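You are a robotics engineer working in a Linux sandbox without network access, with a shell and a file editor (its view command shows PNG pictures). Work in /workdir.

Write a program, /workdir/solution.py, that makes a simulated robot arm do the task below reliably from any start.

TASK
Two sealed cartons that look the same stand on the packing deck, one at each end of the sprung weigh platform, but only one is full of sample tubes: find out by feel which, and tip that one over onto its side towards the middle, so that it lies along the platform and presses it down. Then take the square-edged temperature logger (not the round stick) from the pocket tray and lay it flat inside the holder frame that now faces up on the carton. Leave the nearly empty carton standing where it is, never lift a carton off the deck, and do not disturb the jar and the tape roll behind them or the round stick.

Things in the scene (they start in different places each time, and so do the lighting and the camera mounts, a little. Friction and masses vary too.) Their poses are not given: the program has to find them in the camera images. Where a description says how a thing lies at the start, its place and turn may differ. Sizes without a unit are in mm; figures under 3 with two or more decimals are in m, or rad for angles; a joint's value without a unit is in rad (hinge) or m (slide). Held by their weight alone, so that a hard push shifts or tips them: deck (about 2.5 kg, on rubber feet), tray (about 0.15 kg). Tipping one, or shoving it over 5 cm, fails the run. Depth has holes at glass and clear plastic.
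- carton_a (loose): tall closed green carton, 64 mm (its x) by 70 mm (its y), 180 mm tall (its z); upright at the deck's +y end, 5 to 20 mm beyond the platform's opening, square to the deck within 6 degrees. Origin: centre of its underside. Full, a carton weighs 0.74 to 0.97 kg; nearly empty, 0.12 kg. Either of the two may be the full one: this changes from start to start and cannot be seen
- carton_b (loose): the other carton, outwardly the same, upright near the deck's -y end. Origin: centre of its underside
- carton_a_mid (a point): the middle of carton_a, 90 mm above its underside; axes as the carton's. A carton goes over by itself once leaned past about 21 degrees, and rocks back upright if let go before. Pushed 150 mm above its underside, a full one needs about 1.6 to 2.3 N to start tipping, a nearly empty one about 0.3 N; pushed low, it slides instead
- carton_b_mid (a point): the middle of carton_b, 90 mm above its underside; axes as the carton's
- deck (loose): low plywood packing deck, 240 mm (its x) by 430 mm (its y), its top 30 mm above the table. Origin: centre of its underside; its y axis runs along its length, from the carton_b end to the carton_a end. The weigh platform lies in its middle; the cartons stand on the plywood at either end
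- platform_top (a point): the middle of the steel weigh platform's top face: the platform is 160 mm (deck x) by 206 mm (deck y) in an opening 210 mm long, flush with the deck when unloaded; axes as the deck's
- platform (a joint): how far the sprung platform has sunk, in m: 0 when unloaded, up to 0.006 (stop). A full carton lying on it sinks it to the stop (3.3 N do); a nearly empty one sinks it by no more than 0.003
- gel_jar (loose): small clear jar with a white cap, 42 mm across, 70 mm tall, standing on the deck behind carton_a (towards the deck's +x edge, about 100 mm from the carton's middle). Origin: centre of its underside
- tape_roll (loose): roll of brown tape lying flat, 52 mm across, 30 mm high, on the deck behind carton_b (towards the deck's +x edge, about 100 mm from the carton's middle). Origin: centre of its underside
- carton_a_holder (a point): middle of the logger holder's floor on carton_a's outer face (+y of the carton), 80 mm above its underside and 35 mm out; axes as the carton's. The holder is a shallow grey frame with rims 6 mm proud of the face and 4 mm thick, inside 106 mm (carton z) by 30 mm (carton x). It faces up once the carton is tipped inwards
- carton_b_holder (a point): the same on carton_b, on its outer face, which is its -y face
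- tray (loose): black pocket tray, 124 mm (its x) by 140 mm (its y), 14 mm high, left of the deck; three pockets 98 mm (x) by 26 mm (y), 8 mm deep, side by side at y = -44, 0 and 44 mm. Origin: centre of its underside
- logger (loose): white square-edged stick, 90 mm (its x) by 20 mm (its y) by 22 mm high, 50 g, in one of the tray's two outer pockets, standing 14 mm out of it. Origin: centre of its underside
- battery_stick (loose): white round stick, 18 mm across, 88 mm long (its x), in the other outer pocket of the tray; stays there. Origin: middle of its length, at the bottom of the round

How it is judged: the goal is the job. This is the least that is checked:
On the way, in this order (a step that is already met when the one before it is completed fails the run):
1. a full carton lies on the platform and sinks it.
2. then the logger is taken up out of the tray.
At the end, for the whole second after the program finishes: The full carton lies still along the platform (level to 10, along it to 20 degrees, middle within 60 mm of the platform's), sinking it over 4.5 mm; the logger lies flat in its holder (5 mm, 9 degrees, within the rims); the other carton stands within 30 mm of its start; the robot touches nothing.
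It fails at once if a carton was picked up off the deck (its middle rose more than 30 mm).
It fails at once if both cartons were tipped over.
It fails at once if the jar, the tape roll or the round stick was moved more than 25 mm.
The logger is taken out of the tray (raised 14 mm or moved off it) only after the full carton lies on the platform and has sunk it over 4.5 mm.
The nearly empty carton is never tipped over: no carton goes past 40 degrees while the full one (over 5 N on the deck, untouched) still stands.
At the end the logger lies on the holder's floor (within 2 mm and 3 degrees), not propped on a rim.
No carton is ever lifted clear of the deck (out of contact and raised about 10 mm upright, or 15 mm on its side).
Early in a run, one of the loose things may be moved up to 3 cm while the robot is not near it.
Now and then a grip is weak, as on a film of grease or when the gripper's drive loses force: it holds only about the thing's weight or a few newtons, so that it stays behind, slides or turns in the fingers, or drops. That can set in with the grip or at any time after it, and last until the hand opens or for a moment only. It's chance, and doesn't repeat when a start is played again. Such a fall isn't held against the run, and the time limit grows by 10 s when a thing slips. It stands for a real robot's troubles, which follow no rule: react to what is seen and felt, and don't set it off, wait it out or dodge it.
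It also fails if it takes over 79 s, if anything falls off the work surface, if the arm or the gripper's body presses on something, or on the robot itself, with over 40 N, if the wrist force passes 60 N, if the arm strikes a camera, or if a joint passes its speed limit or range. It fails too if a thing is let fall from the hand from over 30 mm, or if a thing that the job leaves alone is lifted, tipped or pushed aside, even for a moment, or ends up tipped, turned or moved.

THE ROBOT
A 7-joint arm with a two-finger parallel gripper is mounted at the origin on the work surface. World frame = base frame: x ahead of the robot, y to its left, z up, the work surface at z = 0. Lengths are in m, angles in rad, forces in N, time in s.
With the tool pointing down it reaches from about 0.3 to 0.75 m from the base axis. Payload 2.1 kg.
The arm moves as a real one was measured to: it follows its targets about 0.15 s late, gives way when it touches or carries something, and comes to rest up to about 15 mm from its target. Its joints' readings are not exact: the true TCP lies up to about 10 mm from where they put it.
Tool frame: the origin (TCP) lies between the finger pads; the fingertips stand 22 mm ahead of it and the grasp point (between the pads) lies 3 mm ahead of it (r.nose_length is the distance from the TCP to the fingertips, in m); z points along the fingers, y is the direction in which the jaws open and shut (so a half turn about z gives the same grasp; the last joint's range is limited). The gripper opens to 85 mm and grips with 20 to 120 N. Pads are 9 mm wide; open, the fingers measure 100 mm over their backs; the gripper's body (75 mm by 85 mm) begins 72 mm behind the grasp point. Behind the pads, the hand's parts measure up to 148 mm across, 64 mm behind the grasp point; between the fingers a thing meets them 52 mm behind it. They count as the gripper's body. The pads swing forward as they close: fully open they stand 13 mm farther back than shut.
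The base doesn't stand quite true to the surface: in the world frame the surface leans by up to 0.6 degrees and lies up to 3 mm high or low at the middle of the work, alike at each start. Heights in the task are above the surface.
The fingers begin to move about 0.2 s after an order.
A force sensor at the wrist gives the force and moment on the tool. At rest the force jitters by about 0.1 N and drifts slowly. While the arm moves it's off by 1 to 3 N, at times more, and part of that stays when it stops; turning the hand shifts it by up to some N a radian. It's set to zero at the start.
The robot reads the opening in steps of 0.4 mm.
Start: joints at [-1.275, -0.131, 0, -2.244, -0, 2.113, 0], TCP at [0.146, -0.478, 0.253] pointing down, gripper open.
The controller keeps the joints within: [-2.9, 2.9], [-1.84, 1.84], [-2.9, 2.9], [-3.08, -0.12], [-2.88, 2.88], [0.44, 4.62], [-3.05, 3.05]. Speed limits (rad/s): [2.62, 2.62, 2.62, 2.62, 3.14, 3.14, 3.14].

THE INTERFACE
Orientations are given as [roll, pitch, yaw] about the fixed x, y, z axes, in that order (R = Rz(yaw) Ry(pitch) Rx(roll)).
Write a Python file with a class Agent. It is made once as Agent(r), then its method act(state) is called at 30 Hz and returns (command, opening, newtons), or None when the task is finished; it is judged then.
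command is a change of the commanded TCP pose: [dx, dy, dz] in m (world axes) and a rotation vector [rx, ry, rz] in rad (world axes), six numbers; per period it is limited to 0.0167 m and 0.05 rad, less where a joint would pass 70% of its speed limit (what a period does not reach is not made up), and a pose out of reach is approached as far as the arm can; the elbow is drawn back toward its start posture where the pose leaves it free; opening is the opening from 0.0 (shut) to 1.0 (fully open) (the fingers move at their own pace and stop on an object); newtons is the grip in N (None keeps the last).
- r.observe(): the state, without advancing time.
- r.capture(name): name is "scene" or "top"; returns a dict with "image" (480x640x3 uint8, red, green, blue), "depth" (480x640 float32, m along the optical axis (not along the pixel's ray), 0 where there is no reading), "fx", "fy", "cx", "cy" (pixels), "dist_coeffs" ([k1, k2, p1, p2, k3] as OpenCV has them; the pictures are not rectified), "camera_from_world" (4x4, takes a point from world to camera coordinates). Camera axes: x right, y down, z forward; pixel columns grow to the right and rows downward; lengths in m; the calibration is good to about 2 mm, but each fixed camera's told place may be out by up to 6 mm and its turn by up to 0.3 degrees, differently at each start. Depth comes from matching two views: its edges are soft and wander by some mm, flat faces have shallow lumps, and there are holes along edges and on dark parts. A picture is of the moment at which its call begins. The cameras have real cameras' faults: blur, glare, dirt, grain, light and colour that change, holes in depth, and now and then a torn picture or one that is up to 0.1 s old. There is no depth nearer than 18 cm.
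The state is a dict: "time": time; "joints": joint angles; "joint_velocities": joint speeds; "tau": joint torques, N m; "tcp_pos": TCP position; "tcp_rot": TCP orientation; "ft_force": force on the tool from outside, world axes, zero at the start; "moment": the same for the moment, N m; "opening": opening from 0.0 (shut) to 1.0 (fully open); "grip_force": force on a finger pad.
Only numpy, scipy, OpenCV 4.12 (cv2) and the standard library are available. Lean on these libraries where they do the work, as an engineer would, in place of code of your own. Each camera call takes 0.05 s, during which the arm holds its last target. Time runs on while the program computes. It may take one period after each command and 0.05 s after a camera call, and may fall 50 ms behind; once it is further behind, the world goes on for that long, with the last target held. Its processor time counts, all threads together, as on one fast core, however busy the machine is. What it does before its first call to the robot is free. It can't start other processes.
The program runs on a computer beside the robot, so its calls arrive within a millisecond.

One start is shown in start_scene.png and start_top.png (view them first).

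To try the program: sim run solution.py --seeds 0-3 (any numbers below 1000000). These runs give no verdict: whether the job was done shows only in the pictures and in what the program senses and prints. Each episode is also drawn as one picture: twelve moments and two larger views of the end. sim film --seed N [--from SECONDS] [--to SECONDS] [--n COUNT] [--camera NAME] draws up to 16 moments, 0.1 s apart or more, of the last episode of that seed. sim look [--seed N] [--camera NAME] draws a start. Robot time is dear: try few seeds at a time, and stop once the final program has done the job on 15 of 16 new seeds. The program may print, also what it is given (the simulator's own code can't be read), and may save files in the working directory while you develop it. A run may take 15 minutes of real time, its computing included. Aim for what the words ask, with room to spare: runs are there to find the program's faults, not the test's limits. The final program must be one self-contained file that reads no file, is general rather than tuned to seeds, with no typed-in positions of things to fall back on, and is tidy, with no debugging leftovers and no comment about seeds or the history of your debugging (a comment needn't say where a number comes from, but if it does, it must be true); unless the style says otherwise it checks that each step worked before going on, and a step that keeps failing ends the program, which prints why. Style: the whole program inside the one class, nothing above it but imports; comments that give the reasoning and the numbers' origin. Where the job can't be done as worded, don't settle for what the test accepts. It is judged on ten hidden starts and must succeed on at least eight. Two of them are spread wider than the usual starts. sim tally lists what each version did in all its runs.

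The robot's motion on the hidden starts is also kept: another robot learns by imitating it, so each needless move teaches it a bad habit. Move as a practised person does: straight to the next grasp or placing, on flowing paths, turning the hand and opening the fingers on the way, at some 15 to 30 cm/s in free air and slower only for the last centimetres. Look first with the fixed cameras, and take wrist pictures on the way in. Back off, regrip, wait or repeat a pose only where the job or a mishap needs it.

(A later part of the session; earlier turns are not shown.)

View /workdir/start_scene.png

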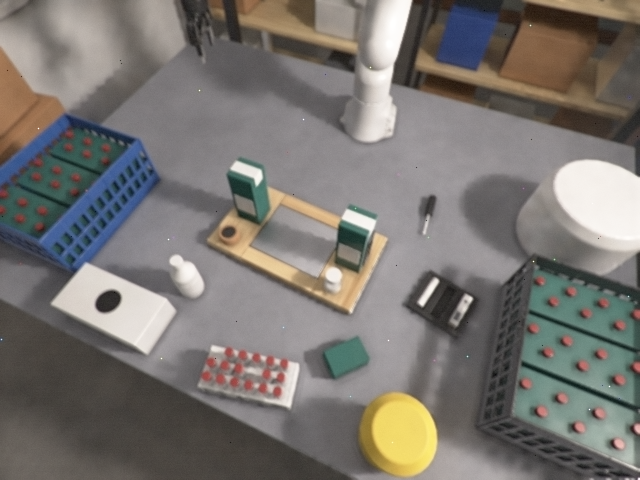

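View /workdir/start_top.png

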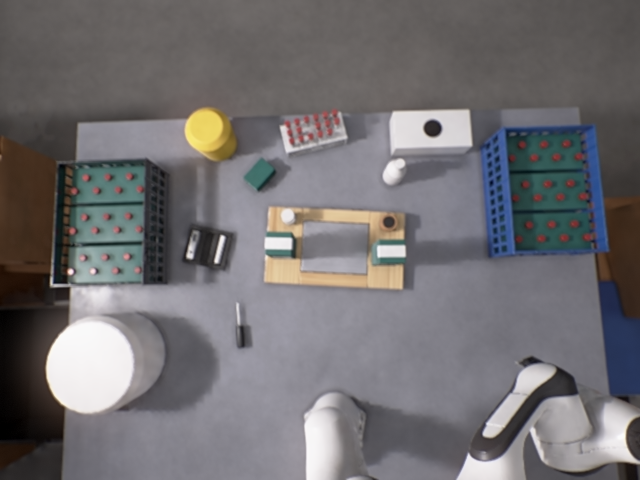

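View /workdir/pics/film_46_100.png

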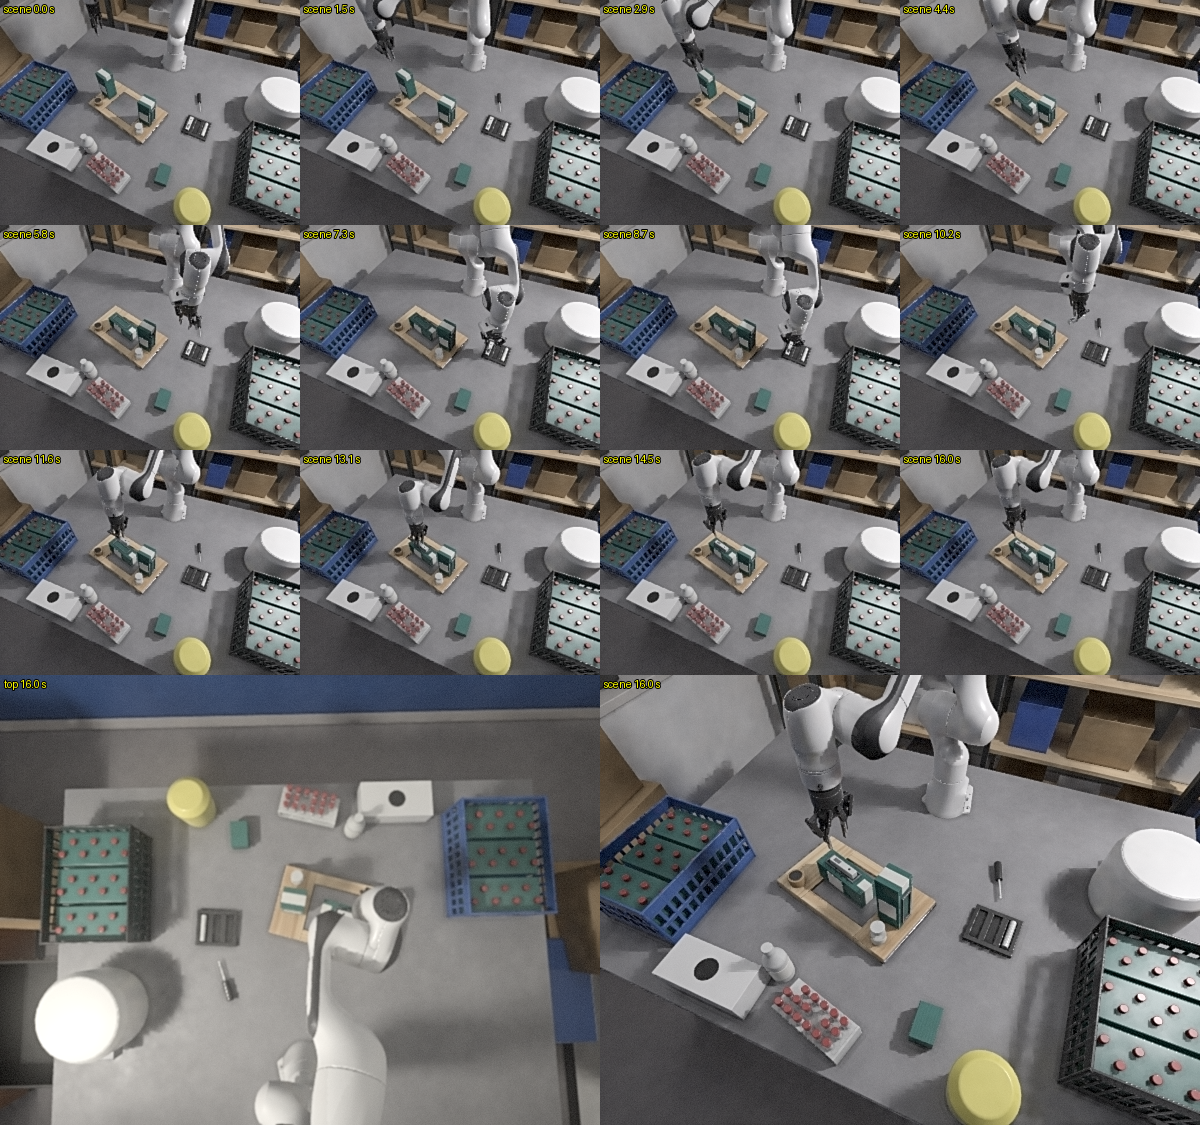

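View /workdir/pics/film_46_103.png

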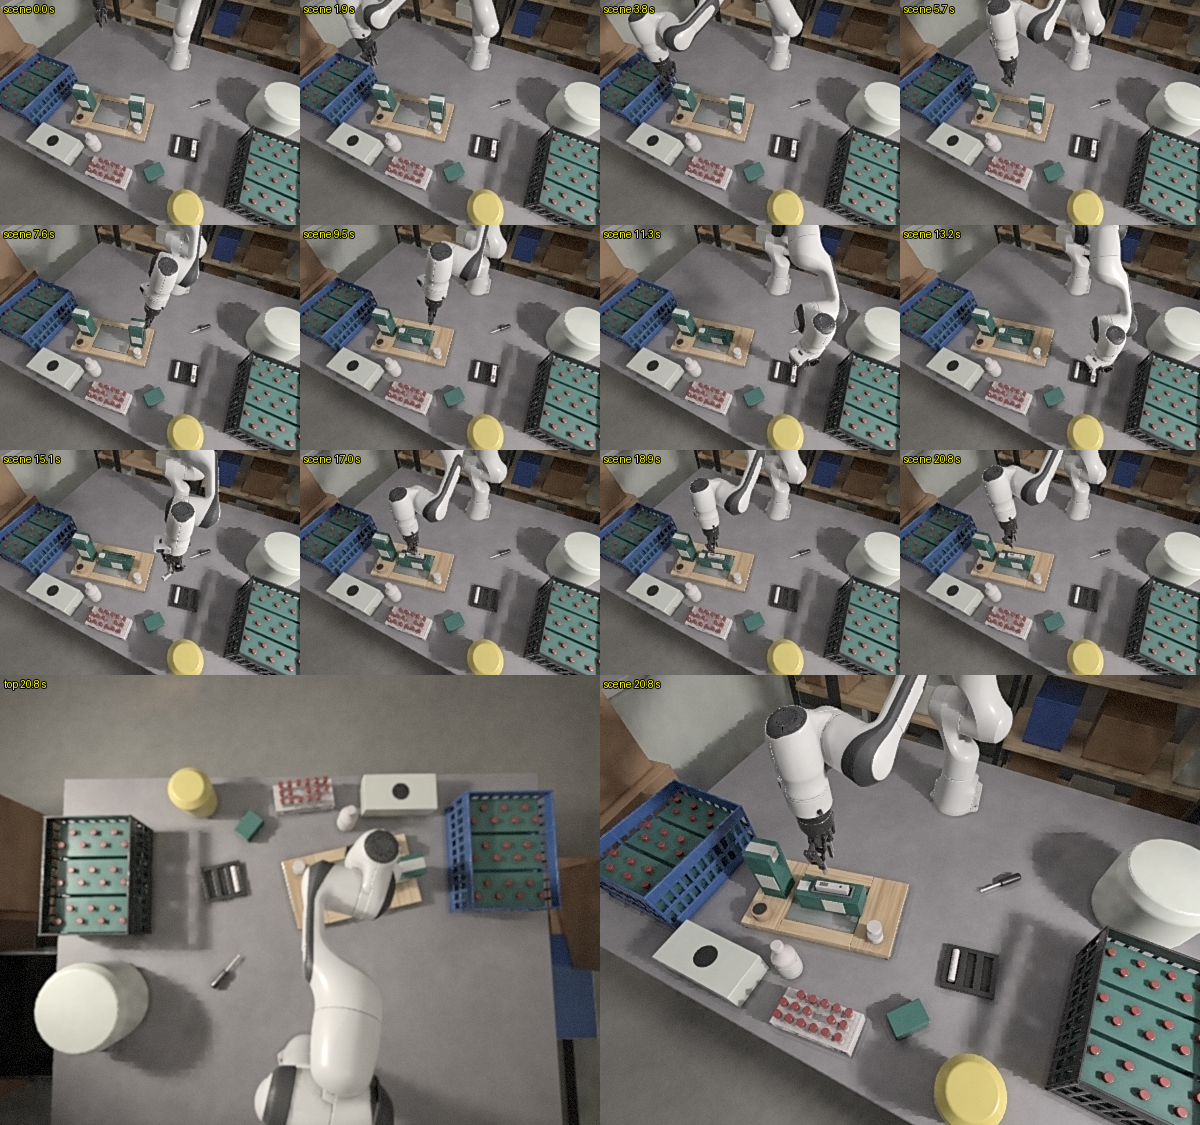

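```bash
cd /workdir && sim run solution.py --seeds 104-109
```

```text
seed 104: ran (16.82 s, 0.08 s of it while the program computed)
  peaks (forces smoothed over 0.04 s; joint_speed as a share of its limit): {'wrist_N': 9.66, 'joint_speed': 0.26}
  printed:
    Carton b takes 1.9 N: full
    Done: the logger lies in the holder of the full carton
seed 105: ran (19.5 s, 0.07 s of it while the program computed)
  peaks (forces smoothed over 0.04 s; joint_speed as a share of its limit): {'wrist_N': 9.04, 'joint_speed': 0.33}
  printed:
    Carton b takes 0.3 N: not full
    Carton a takes 2.0 N: full
    Done: the logger lies in the holder of the full carton
seed 106: ran (16.75 s, 0.05 s of it while the program computed)
  peaks (forces smoothed over 0.04 s; joint_speed as a share of its limit): {'wrist_N': 8.15, 'joint_speed': 0.22}
  printed:
    Carton b takes 1.5 N: full
    Done: the logger lies in the holder of the full carton
seed 107: ran (17.11 s, 0.07 s of it while the program computed)
  peaks (forces smoothed over 0.04 s; joint_speed as a share of its limit): {'wrist_N': 7.37, 'joint_speed': 0.23}
  printed:
    Carton b takes 1.6 N: full
    Done: the logger lies in the holder of the full carton
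seed 108: ran (18.35 s, 0.05 s of it while the program computed)
  peaks (forces smoothed over 0.04 s; joint_speed as a share of its limit): {'wrist_N': 8.36, 'joint_speed': 0.29}
  printed:
    Carton b takes 1.9 N: full
    The grip is weak; gripping again
    Done: the logger lies in the holder of the full carton
seed 109: ran (16.77 s, 0.07 s of it while the program computed)
  peaks (forces smoothed over 0.04 s; joint_speed as a share of its limit): {'wrist_N': 7.64, 'joint_speed': 0.23}
  printed:
    Carton b takes 1.4 N: full
    Done: the logger lies in the holder of the full carton
seed 104 drawn, picture: /workdir/pics/film_52_104.png
seed 105 drawn, picture: /workdir/pics/film_52_105.png
seed 106 drawn, picture: /workdir/pics/film_52_106.png
seed 107 drawn, picture: /workdir/pics/film_52_107.png
seed 108 drawn, picture: /workdir/pics/film_52_108.png
seed 109 drawn, picture: /workdir/pics/film_52_109.png
6 run
```

```bash
cd /workdir && cat > mont.py <<'E'
import sys,glob,cv2,numpy as np
rows=[]
for s in sys.argv[1:]:
    im=cv2.imread(sorted(glob.glob(f'pics/film_*_{s}.png'))[-1])
    a=cv2.resize(im[20:205,30:270],None,fx=2.2,fy=2.2,interpolation=cv2.INTER_CUBIC)
    b=cv2.resize(im[790:1030,700:1060],None,fx=2.2,fy=2.2,interpolation=cv2.INTER_CUBIC)
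    a=cv2.copyMakeBorder(a,0,b.shape[0]-a.shape[0],0,0,0)
    cv2.putText(a,s,(10,a.shape[0]-30),0,1.5,(0,255,255),2)
    rows.append(np.hstack([a,b]))
cv2.imwrite('M.png',np.vstack(rows))
E
python3 mont.py 101 102 104 105; cp M.png M1.png; python3 mont.py 106 107 108 109; cp M.png M2.png
```

View /workdir/M1.png

View /workdir/M2.png

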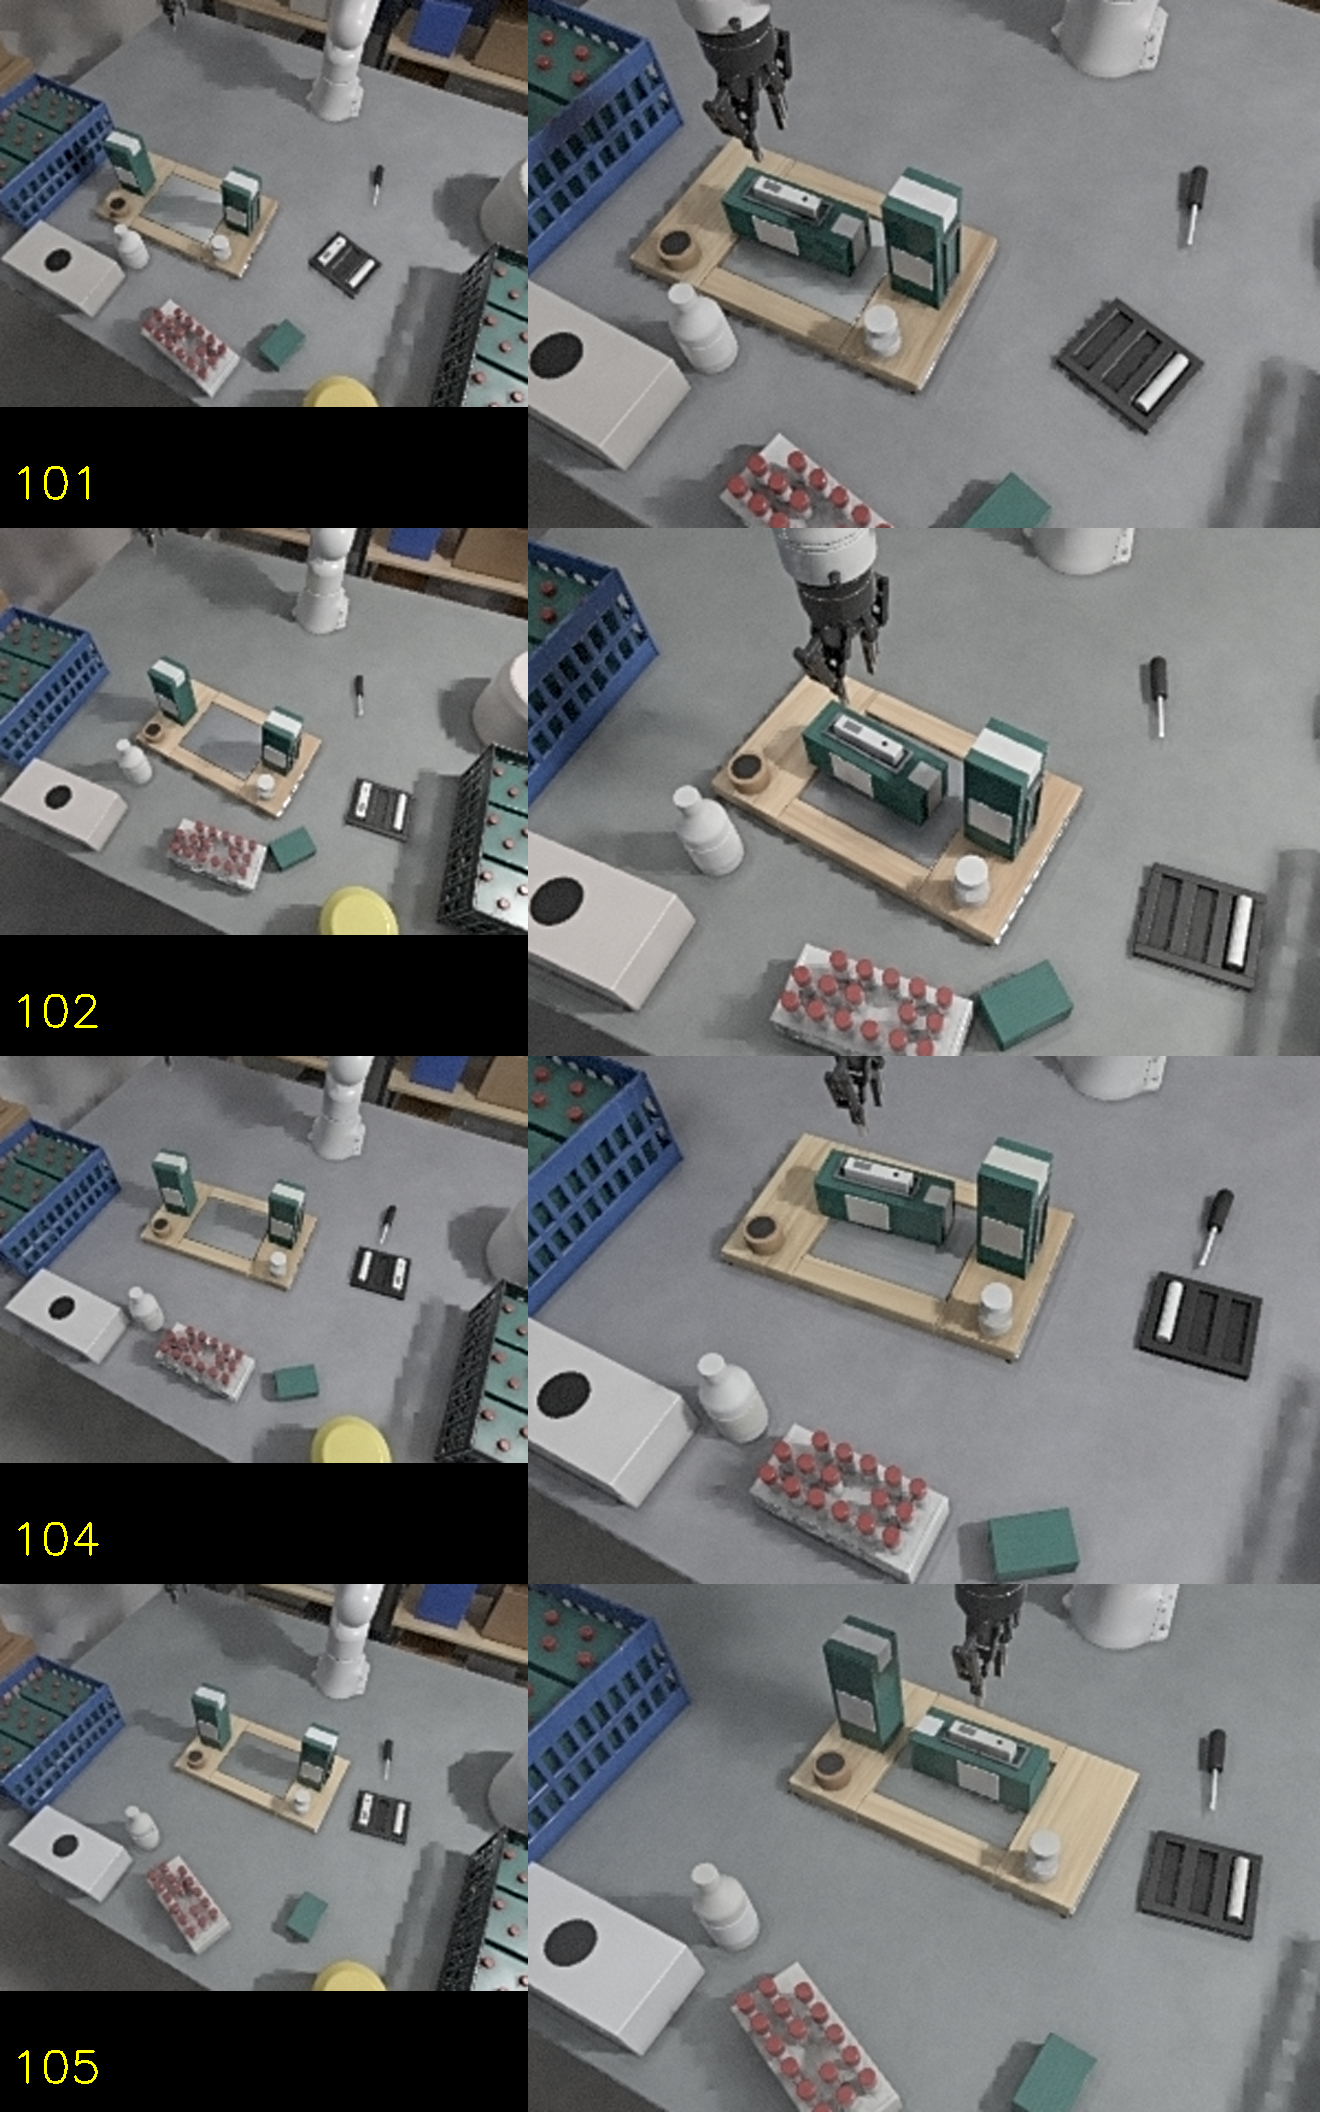

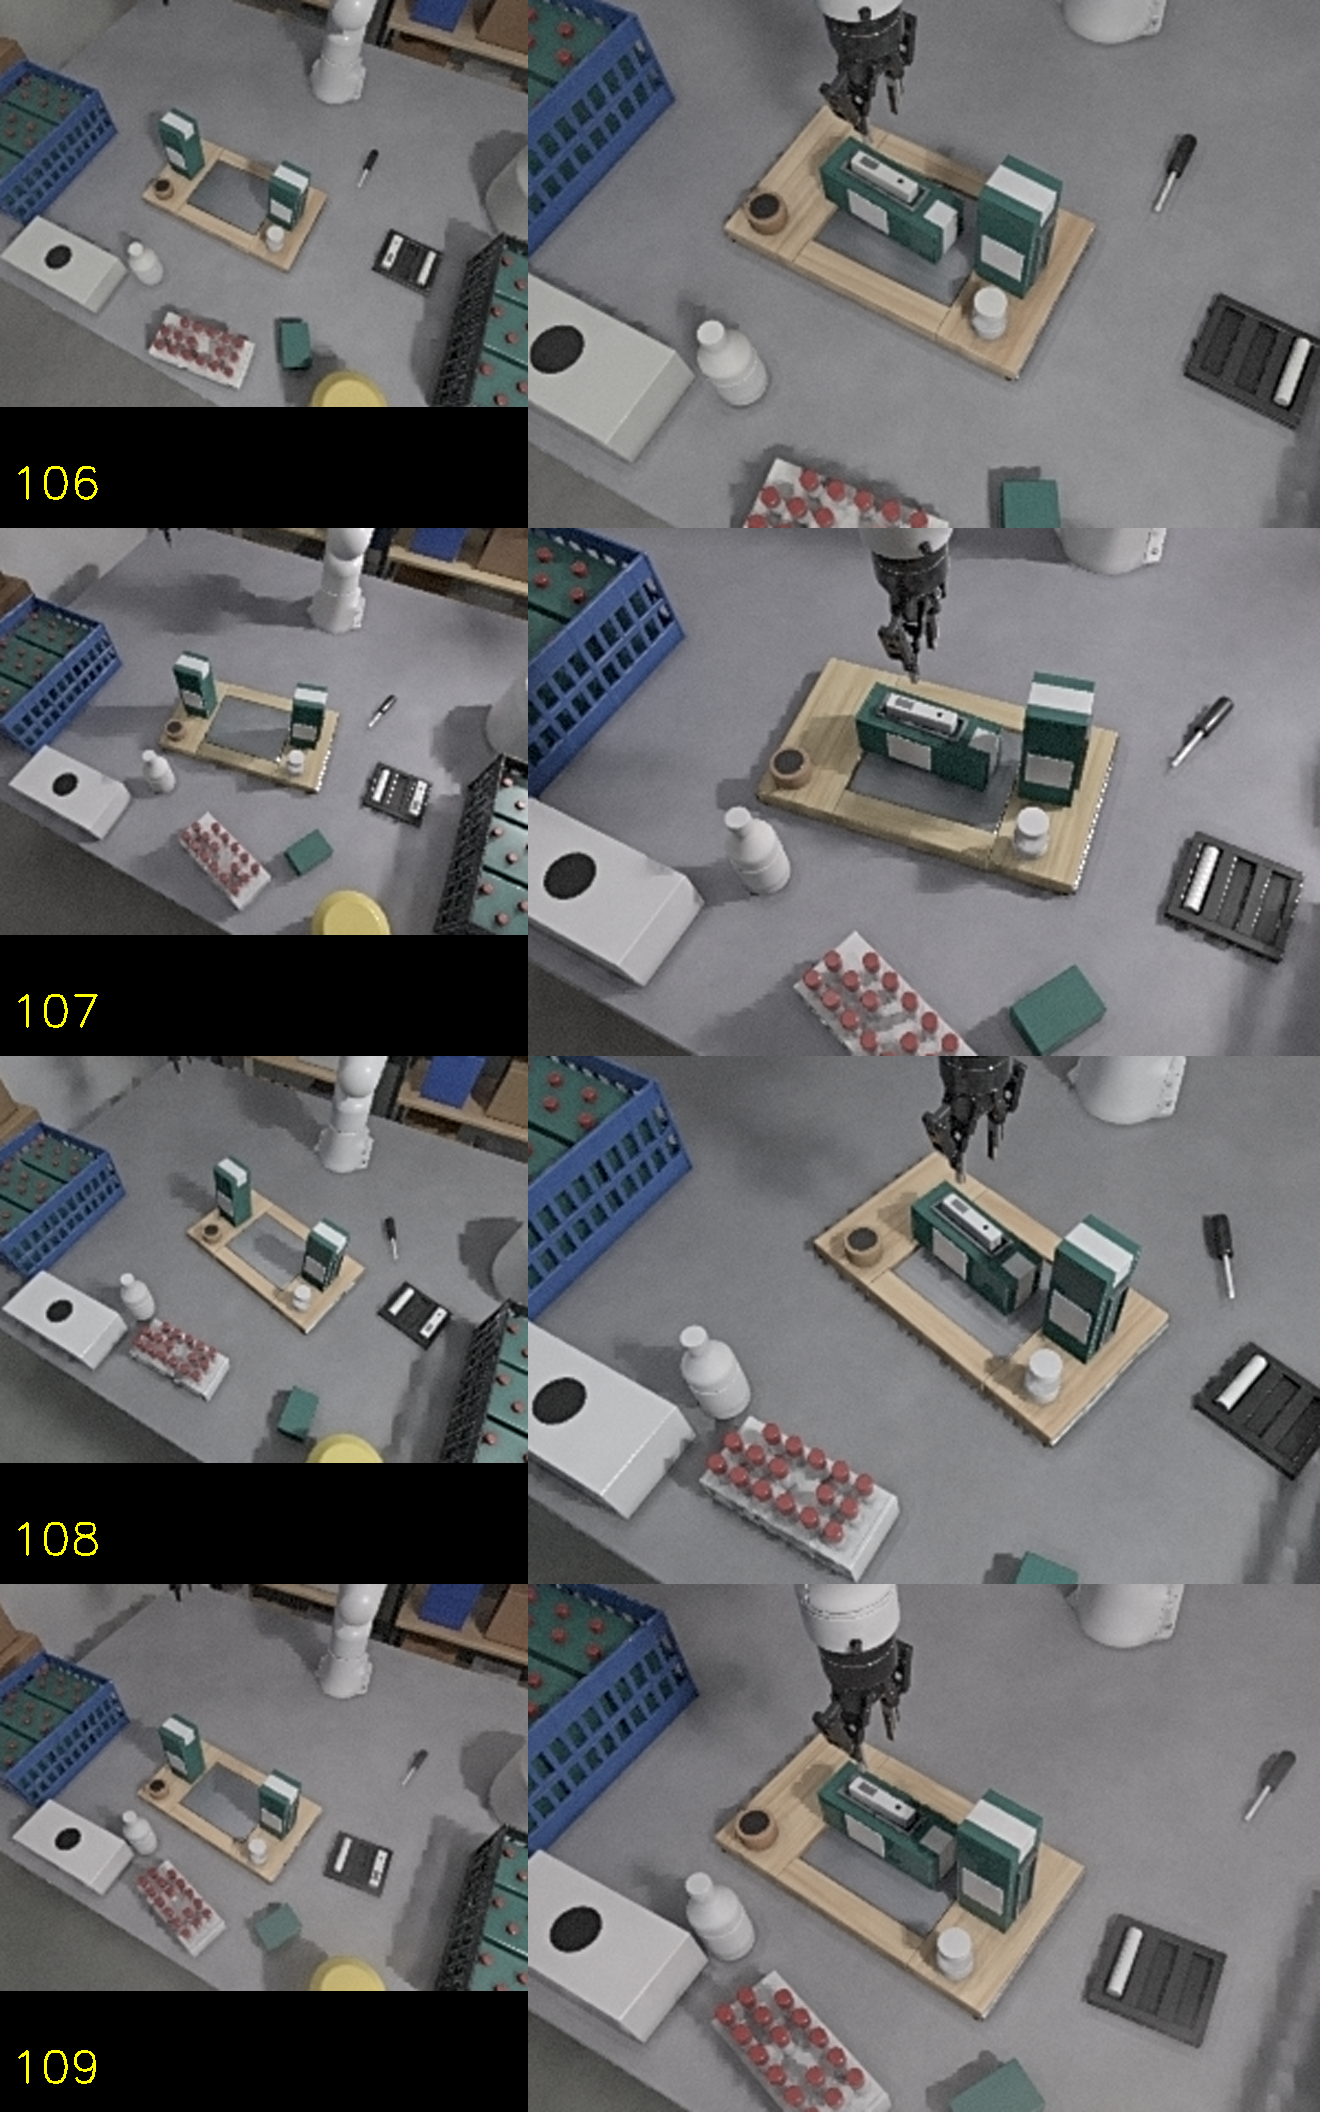

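```bash
cd /workdir && sim run solution.py --seeds 110-115; python3 mont.py 110 111 112; cp M.png M1.png; python3 mont.py 113 114 115; cp M.png M2.png; sim tally | tail -3
```

View /workdir/M1.png

View /workdir/M2.png

```text
seed 110: ran (16.75 s, 0.05 s of it while the program computed)
  peaks (forces smoothed over 0.04 s; joint_speed as a share of its limit): {'wrist_N': 8.4, 'joint_speed': 0.31}
  printed:
    Carton b takes 1.8 N: full
    Done: the logger lies in the holder of the full carton
seed 111: ran (20.65 s, 0.08 s of it while the program computed)
  peaks (forces smoothed over 0.04 s; joint_speed as a share of its limit): {'wrist_N': 7.46, 'joint_speed': 0.34}
  printed:
    Carton b takes 0.3 N: not full
    Carton a takes 1.7 N: full
    Done: the logger lies in the holder of the full carton
seed 112: ran (16.55 s, 0.05 s of it while the program computed)
  peaks (forces smoothed over 0.04 s; joint_speed as a share of its limit): {'wrist_N': 7.1, 'joint_speed': 0.27}
  printed:
    Carton b takes 1.1 N: full
    Done: the logger lies in the holder of the full carton
seed 113: ran (17.0 s, 0.07 s of it while the program computed)
  peaks (forces smoothed over 0.04 s; joint_speed as a share of its limit): {'wrist_N': 6.84, 'joint_speed': 0.3}
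  printed:
    Carton b takes 1.7 N: full
    Done: the logger lies in the holder of the full carton
seed 114: ran (17.63 s)
  peaks (forces smoothed over 0.04 s; joint_speed as a share of its limit): {'wrist_N': 8.63, 'joint_speed': 0.38}
  printed:
    Carton b takes 1.8 N: full
    Done: the logger lies in the holder of the full carton
seed 115: ran (23.45 s)
  peaks (forces smoothed over 0.04 s; joint_speed as a share of its limit): {'wrist_N': 9.23, 'joint_speed': 0.23}
  printed:
    Carton b takes 1.9 N: full
    The grip is weak; gripping again
    Done: the logger lies in the holder of the full carton
seed 110 drawn, picture: /workdir/pics/film_58_110.png
seed 111 drawn, picture: /workdir/pics/film_58_111.png
seed 112 drawn, picture: /workdir/pics/film_58_112.png
seed 113 drawn, picture: /workdir/pics/film_58_113.png
seed 114 drawn, picture: /workdir/pics/film_58_114.png
seed 115 drawn, picture: /workdir/pics/film_58_115.png
6 run
version 10, dev.py: 4 runs, on seeds 18-21; peak wrist force 61 N, highest fall 0 mm, largest shift of a thing to be left alone 264 mm
version 11, dev.py: 3 runs, on seeds 19-20,22; peak wrist force 10 N, highest fall 0 mm, largest shift of a thing to be left alone 263 mm
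version 12, solution.py as it stands: 16 runs, on seeds 100-115; peak wrist force 10 N, highest fall 0 mm, largest shift of a thing to be left alone 264 mm
```

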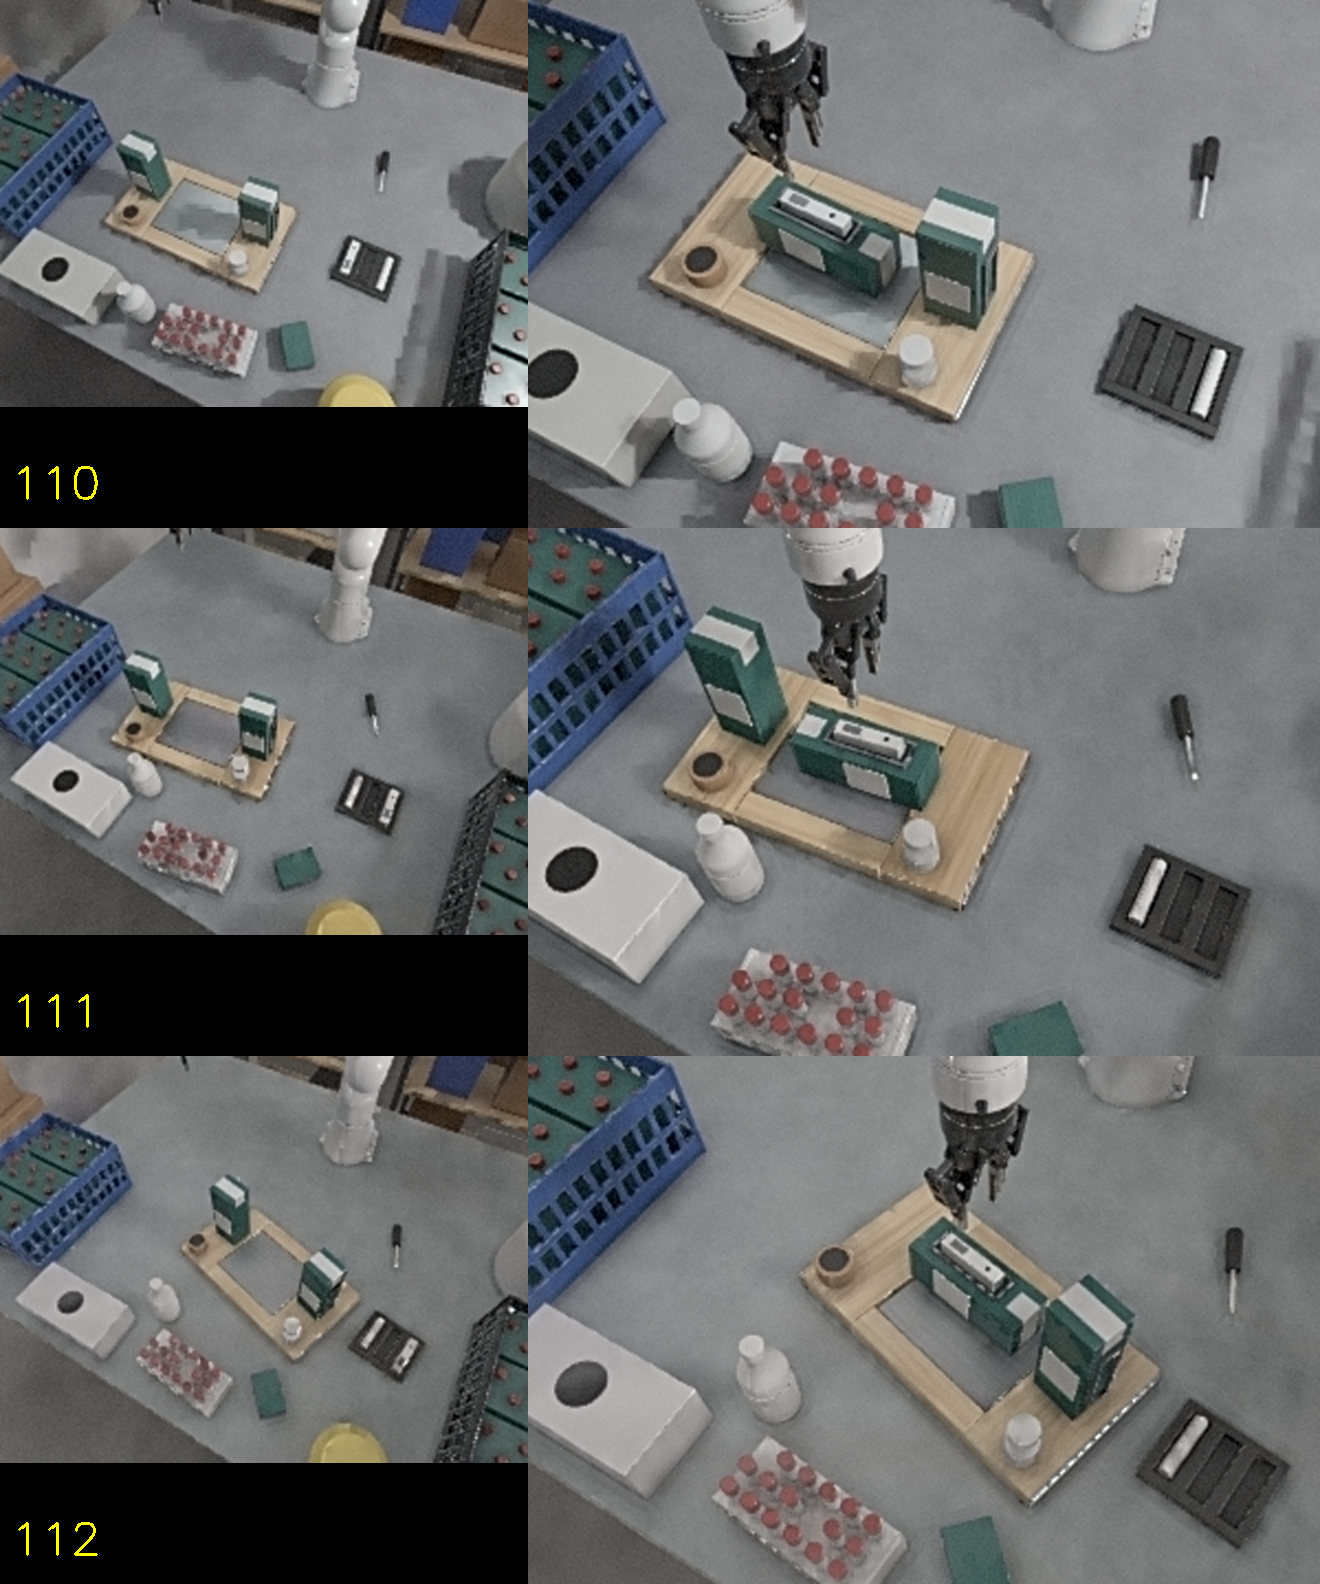

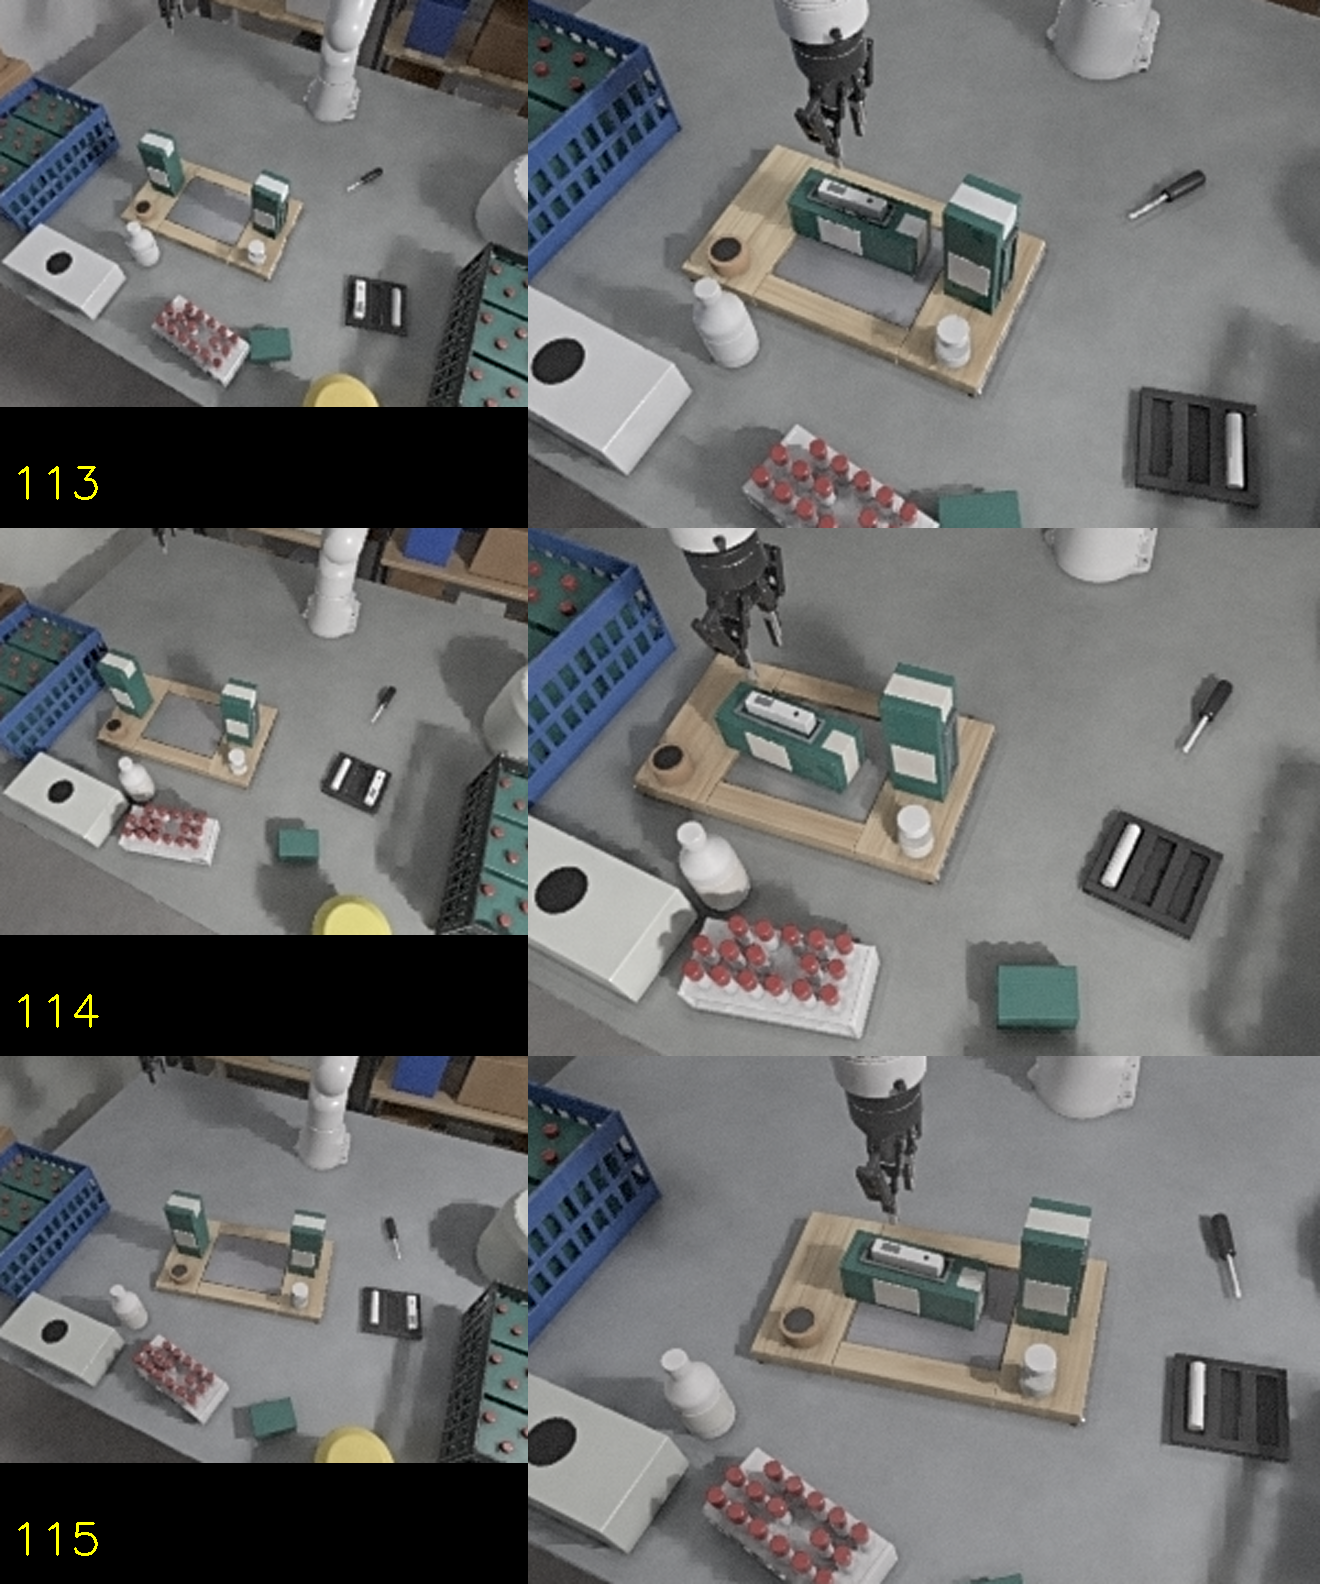

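```bash
cd /workdir && sim film --seed 115 --from 7 --to 23 --n 16 --camera scene; cp "$(ls -t pics/*.png | head -1)" M.png
```

View /workdir/M.png

```text
picture: /workdir/pics/part_1_115.png
```

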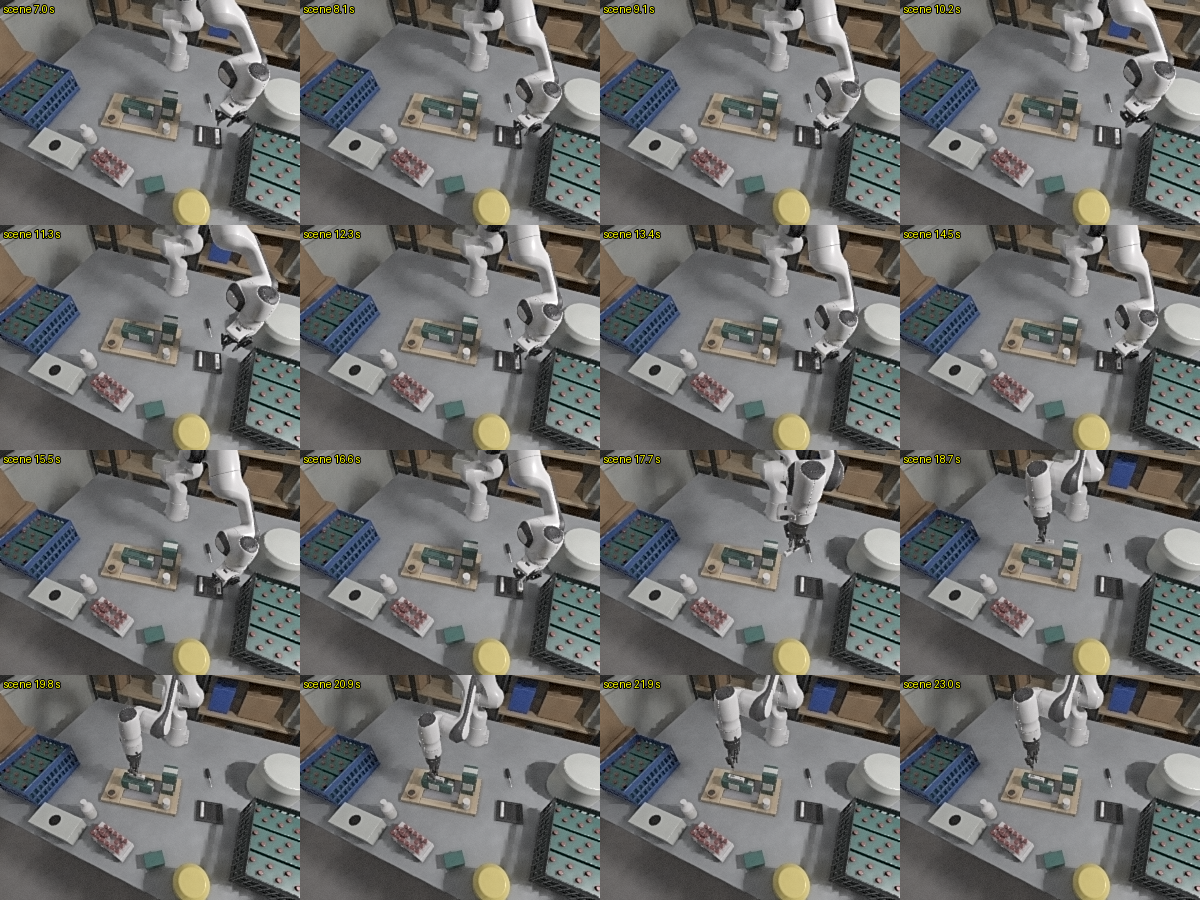

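```bash
cd /workdir && sim film --seed 115 --from 7.9 --to 10.15 --n 16 --camera scene; python3 - <<'E'
import cv2,glob,os,numpy as np
im=cv2.imread(max(glob.glob('pics/part*115*.png'),key=os.path.getmtime));print(im.shape)
t=[cv2.resize(im[r*225+95:r*225+160,c*300+185:c*300+260],None,fx=5,fy=5,interpolation=cv2.INTER_CUBIC) for r in range(4) for c in range(4)]
cv2.imwrite('M.png',np.vstack([np.hstack(t[i:i+4]) for i in range(0,16,4)]))
E
```

View /workdir/M.png

```text
picture: /workdir/pics/part_2_115.png
(900, 1200, 3)
```

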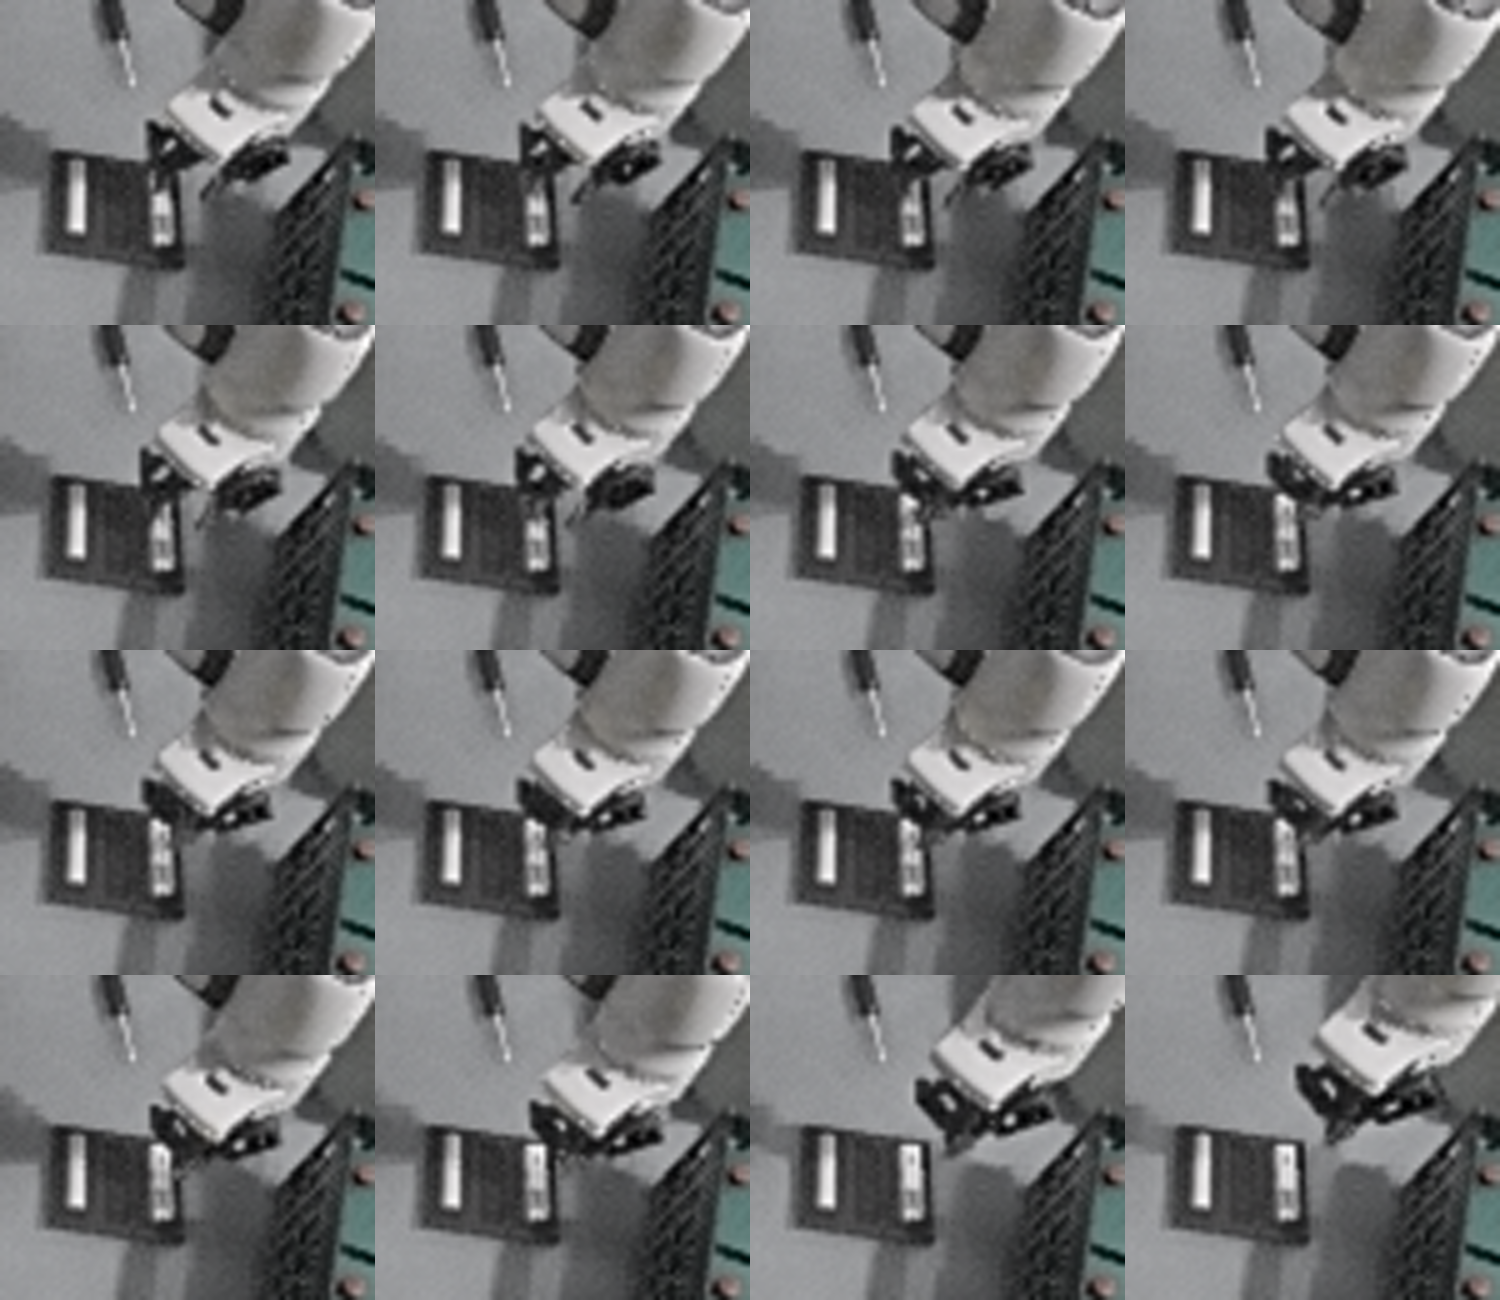

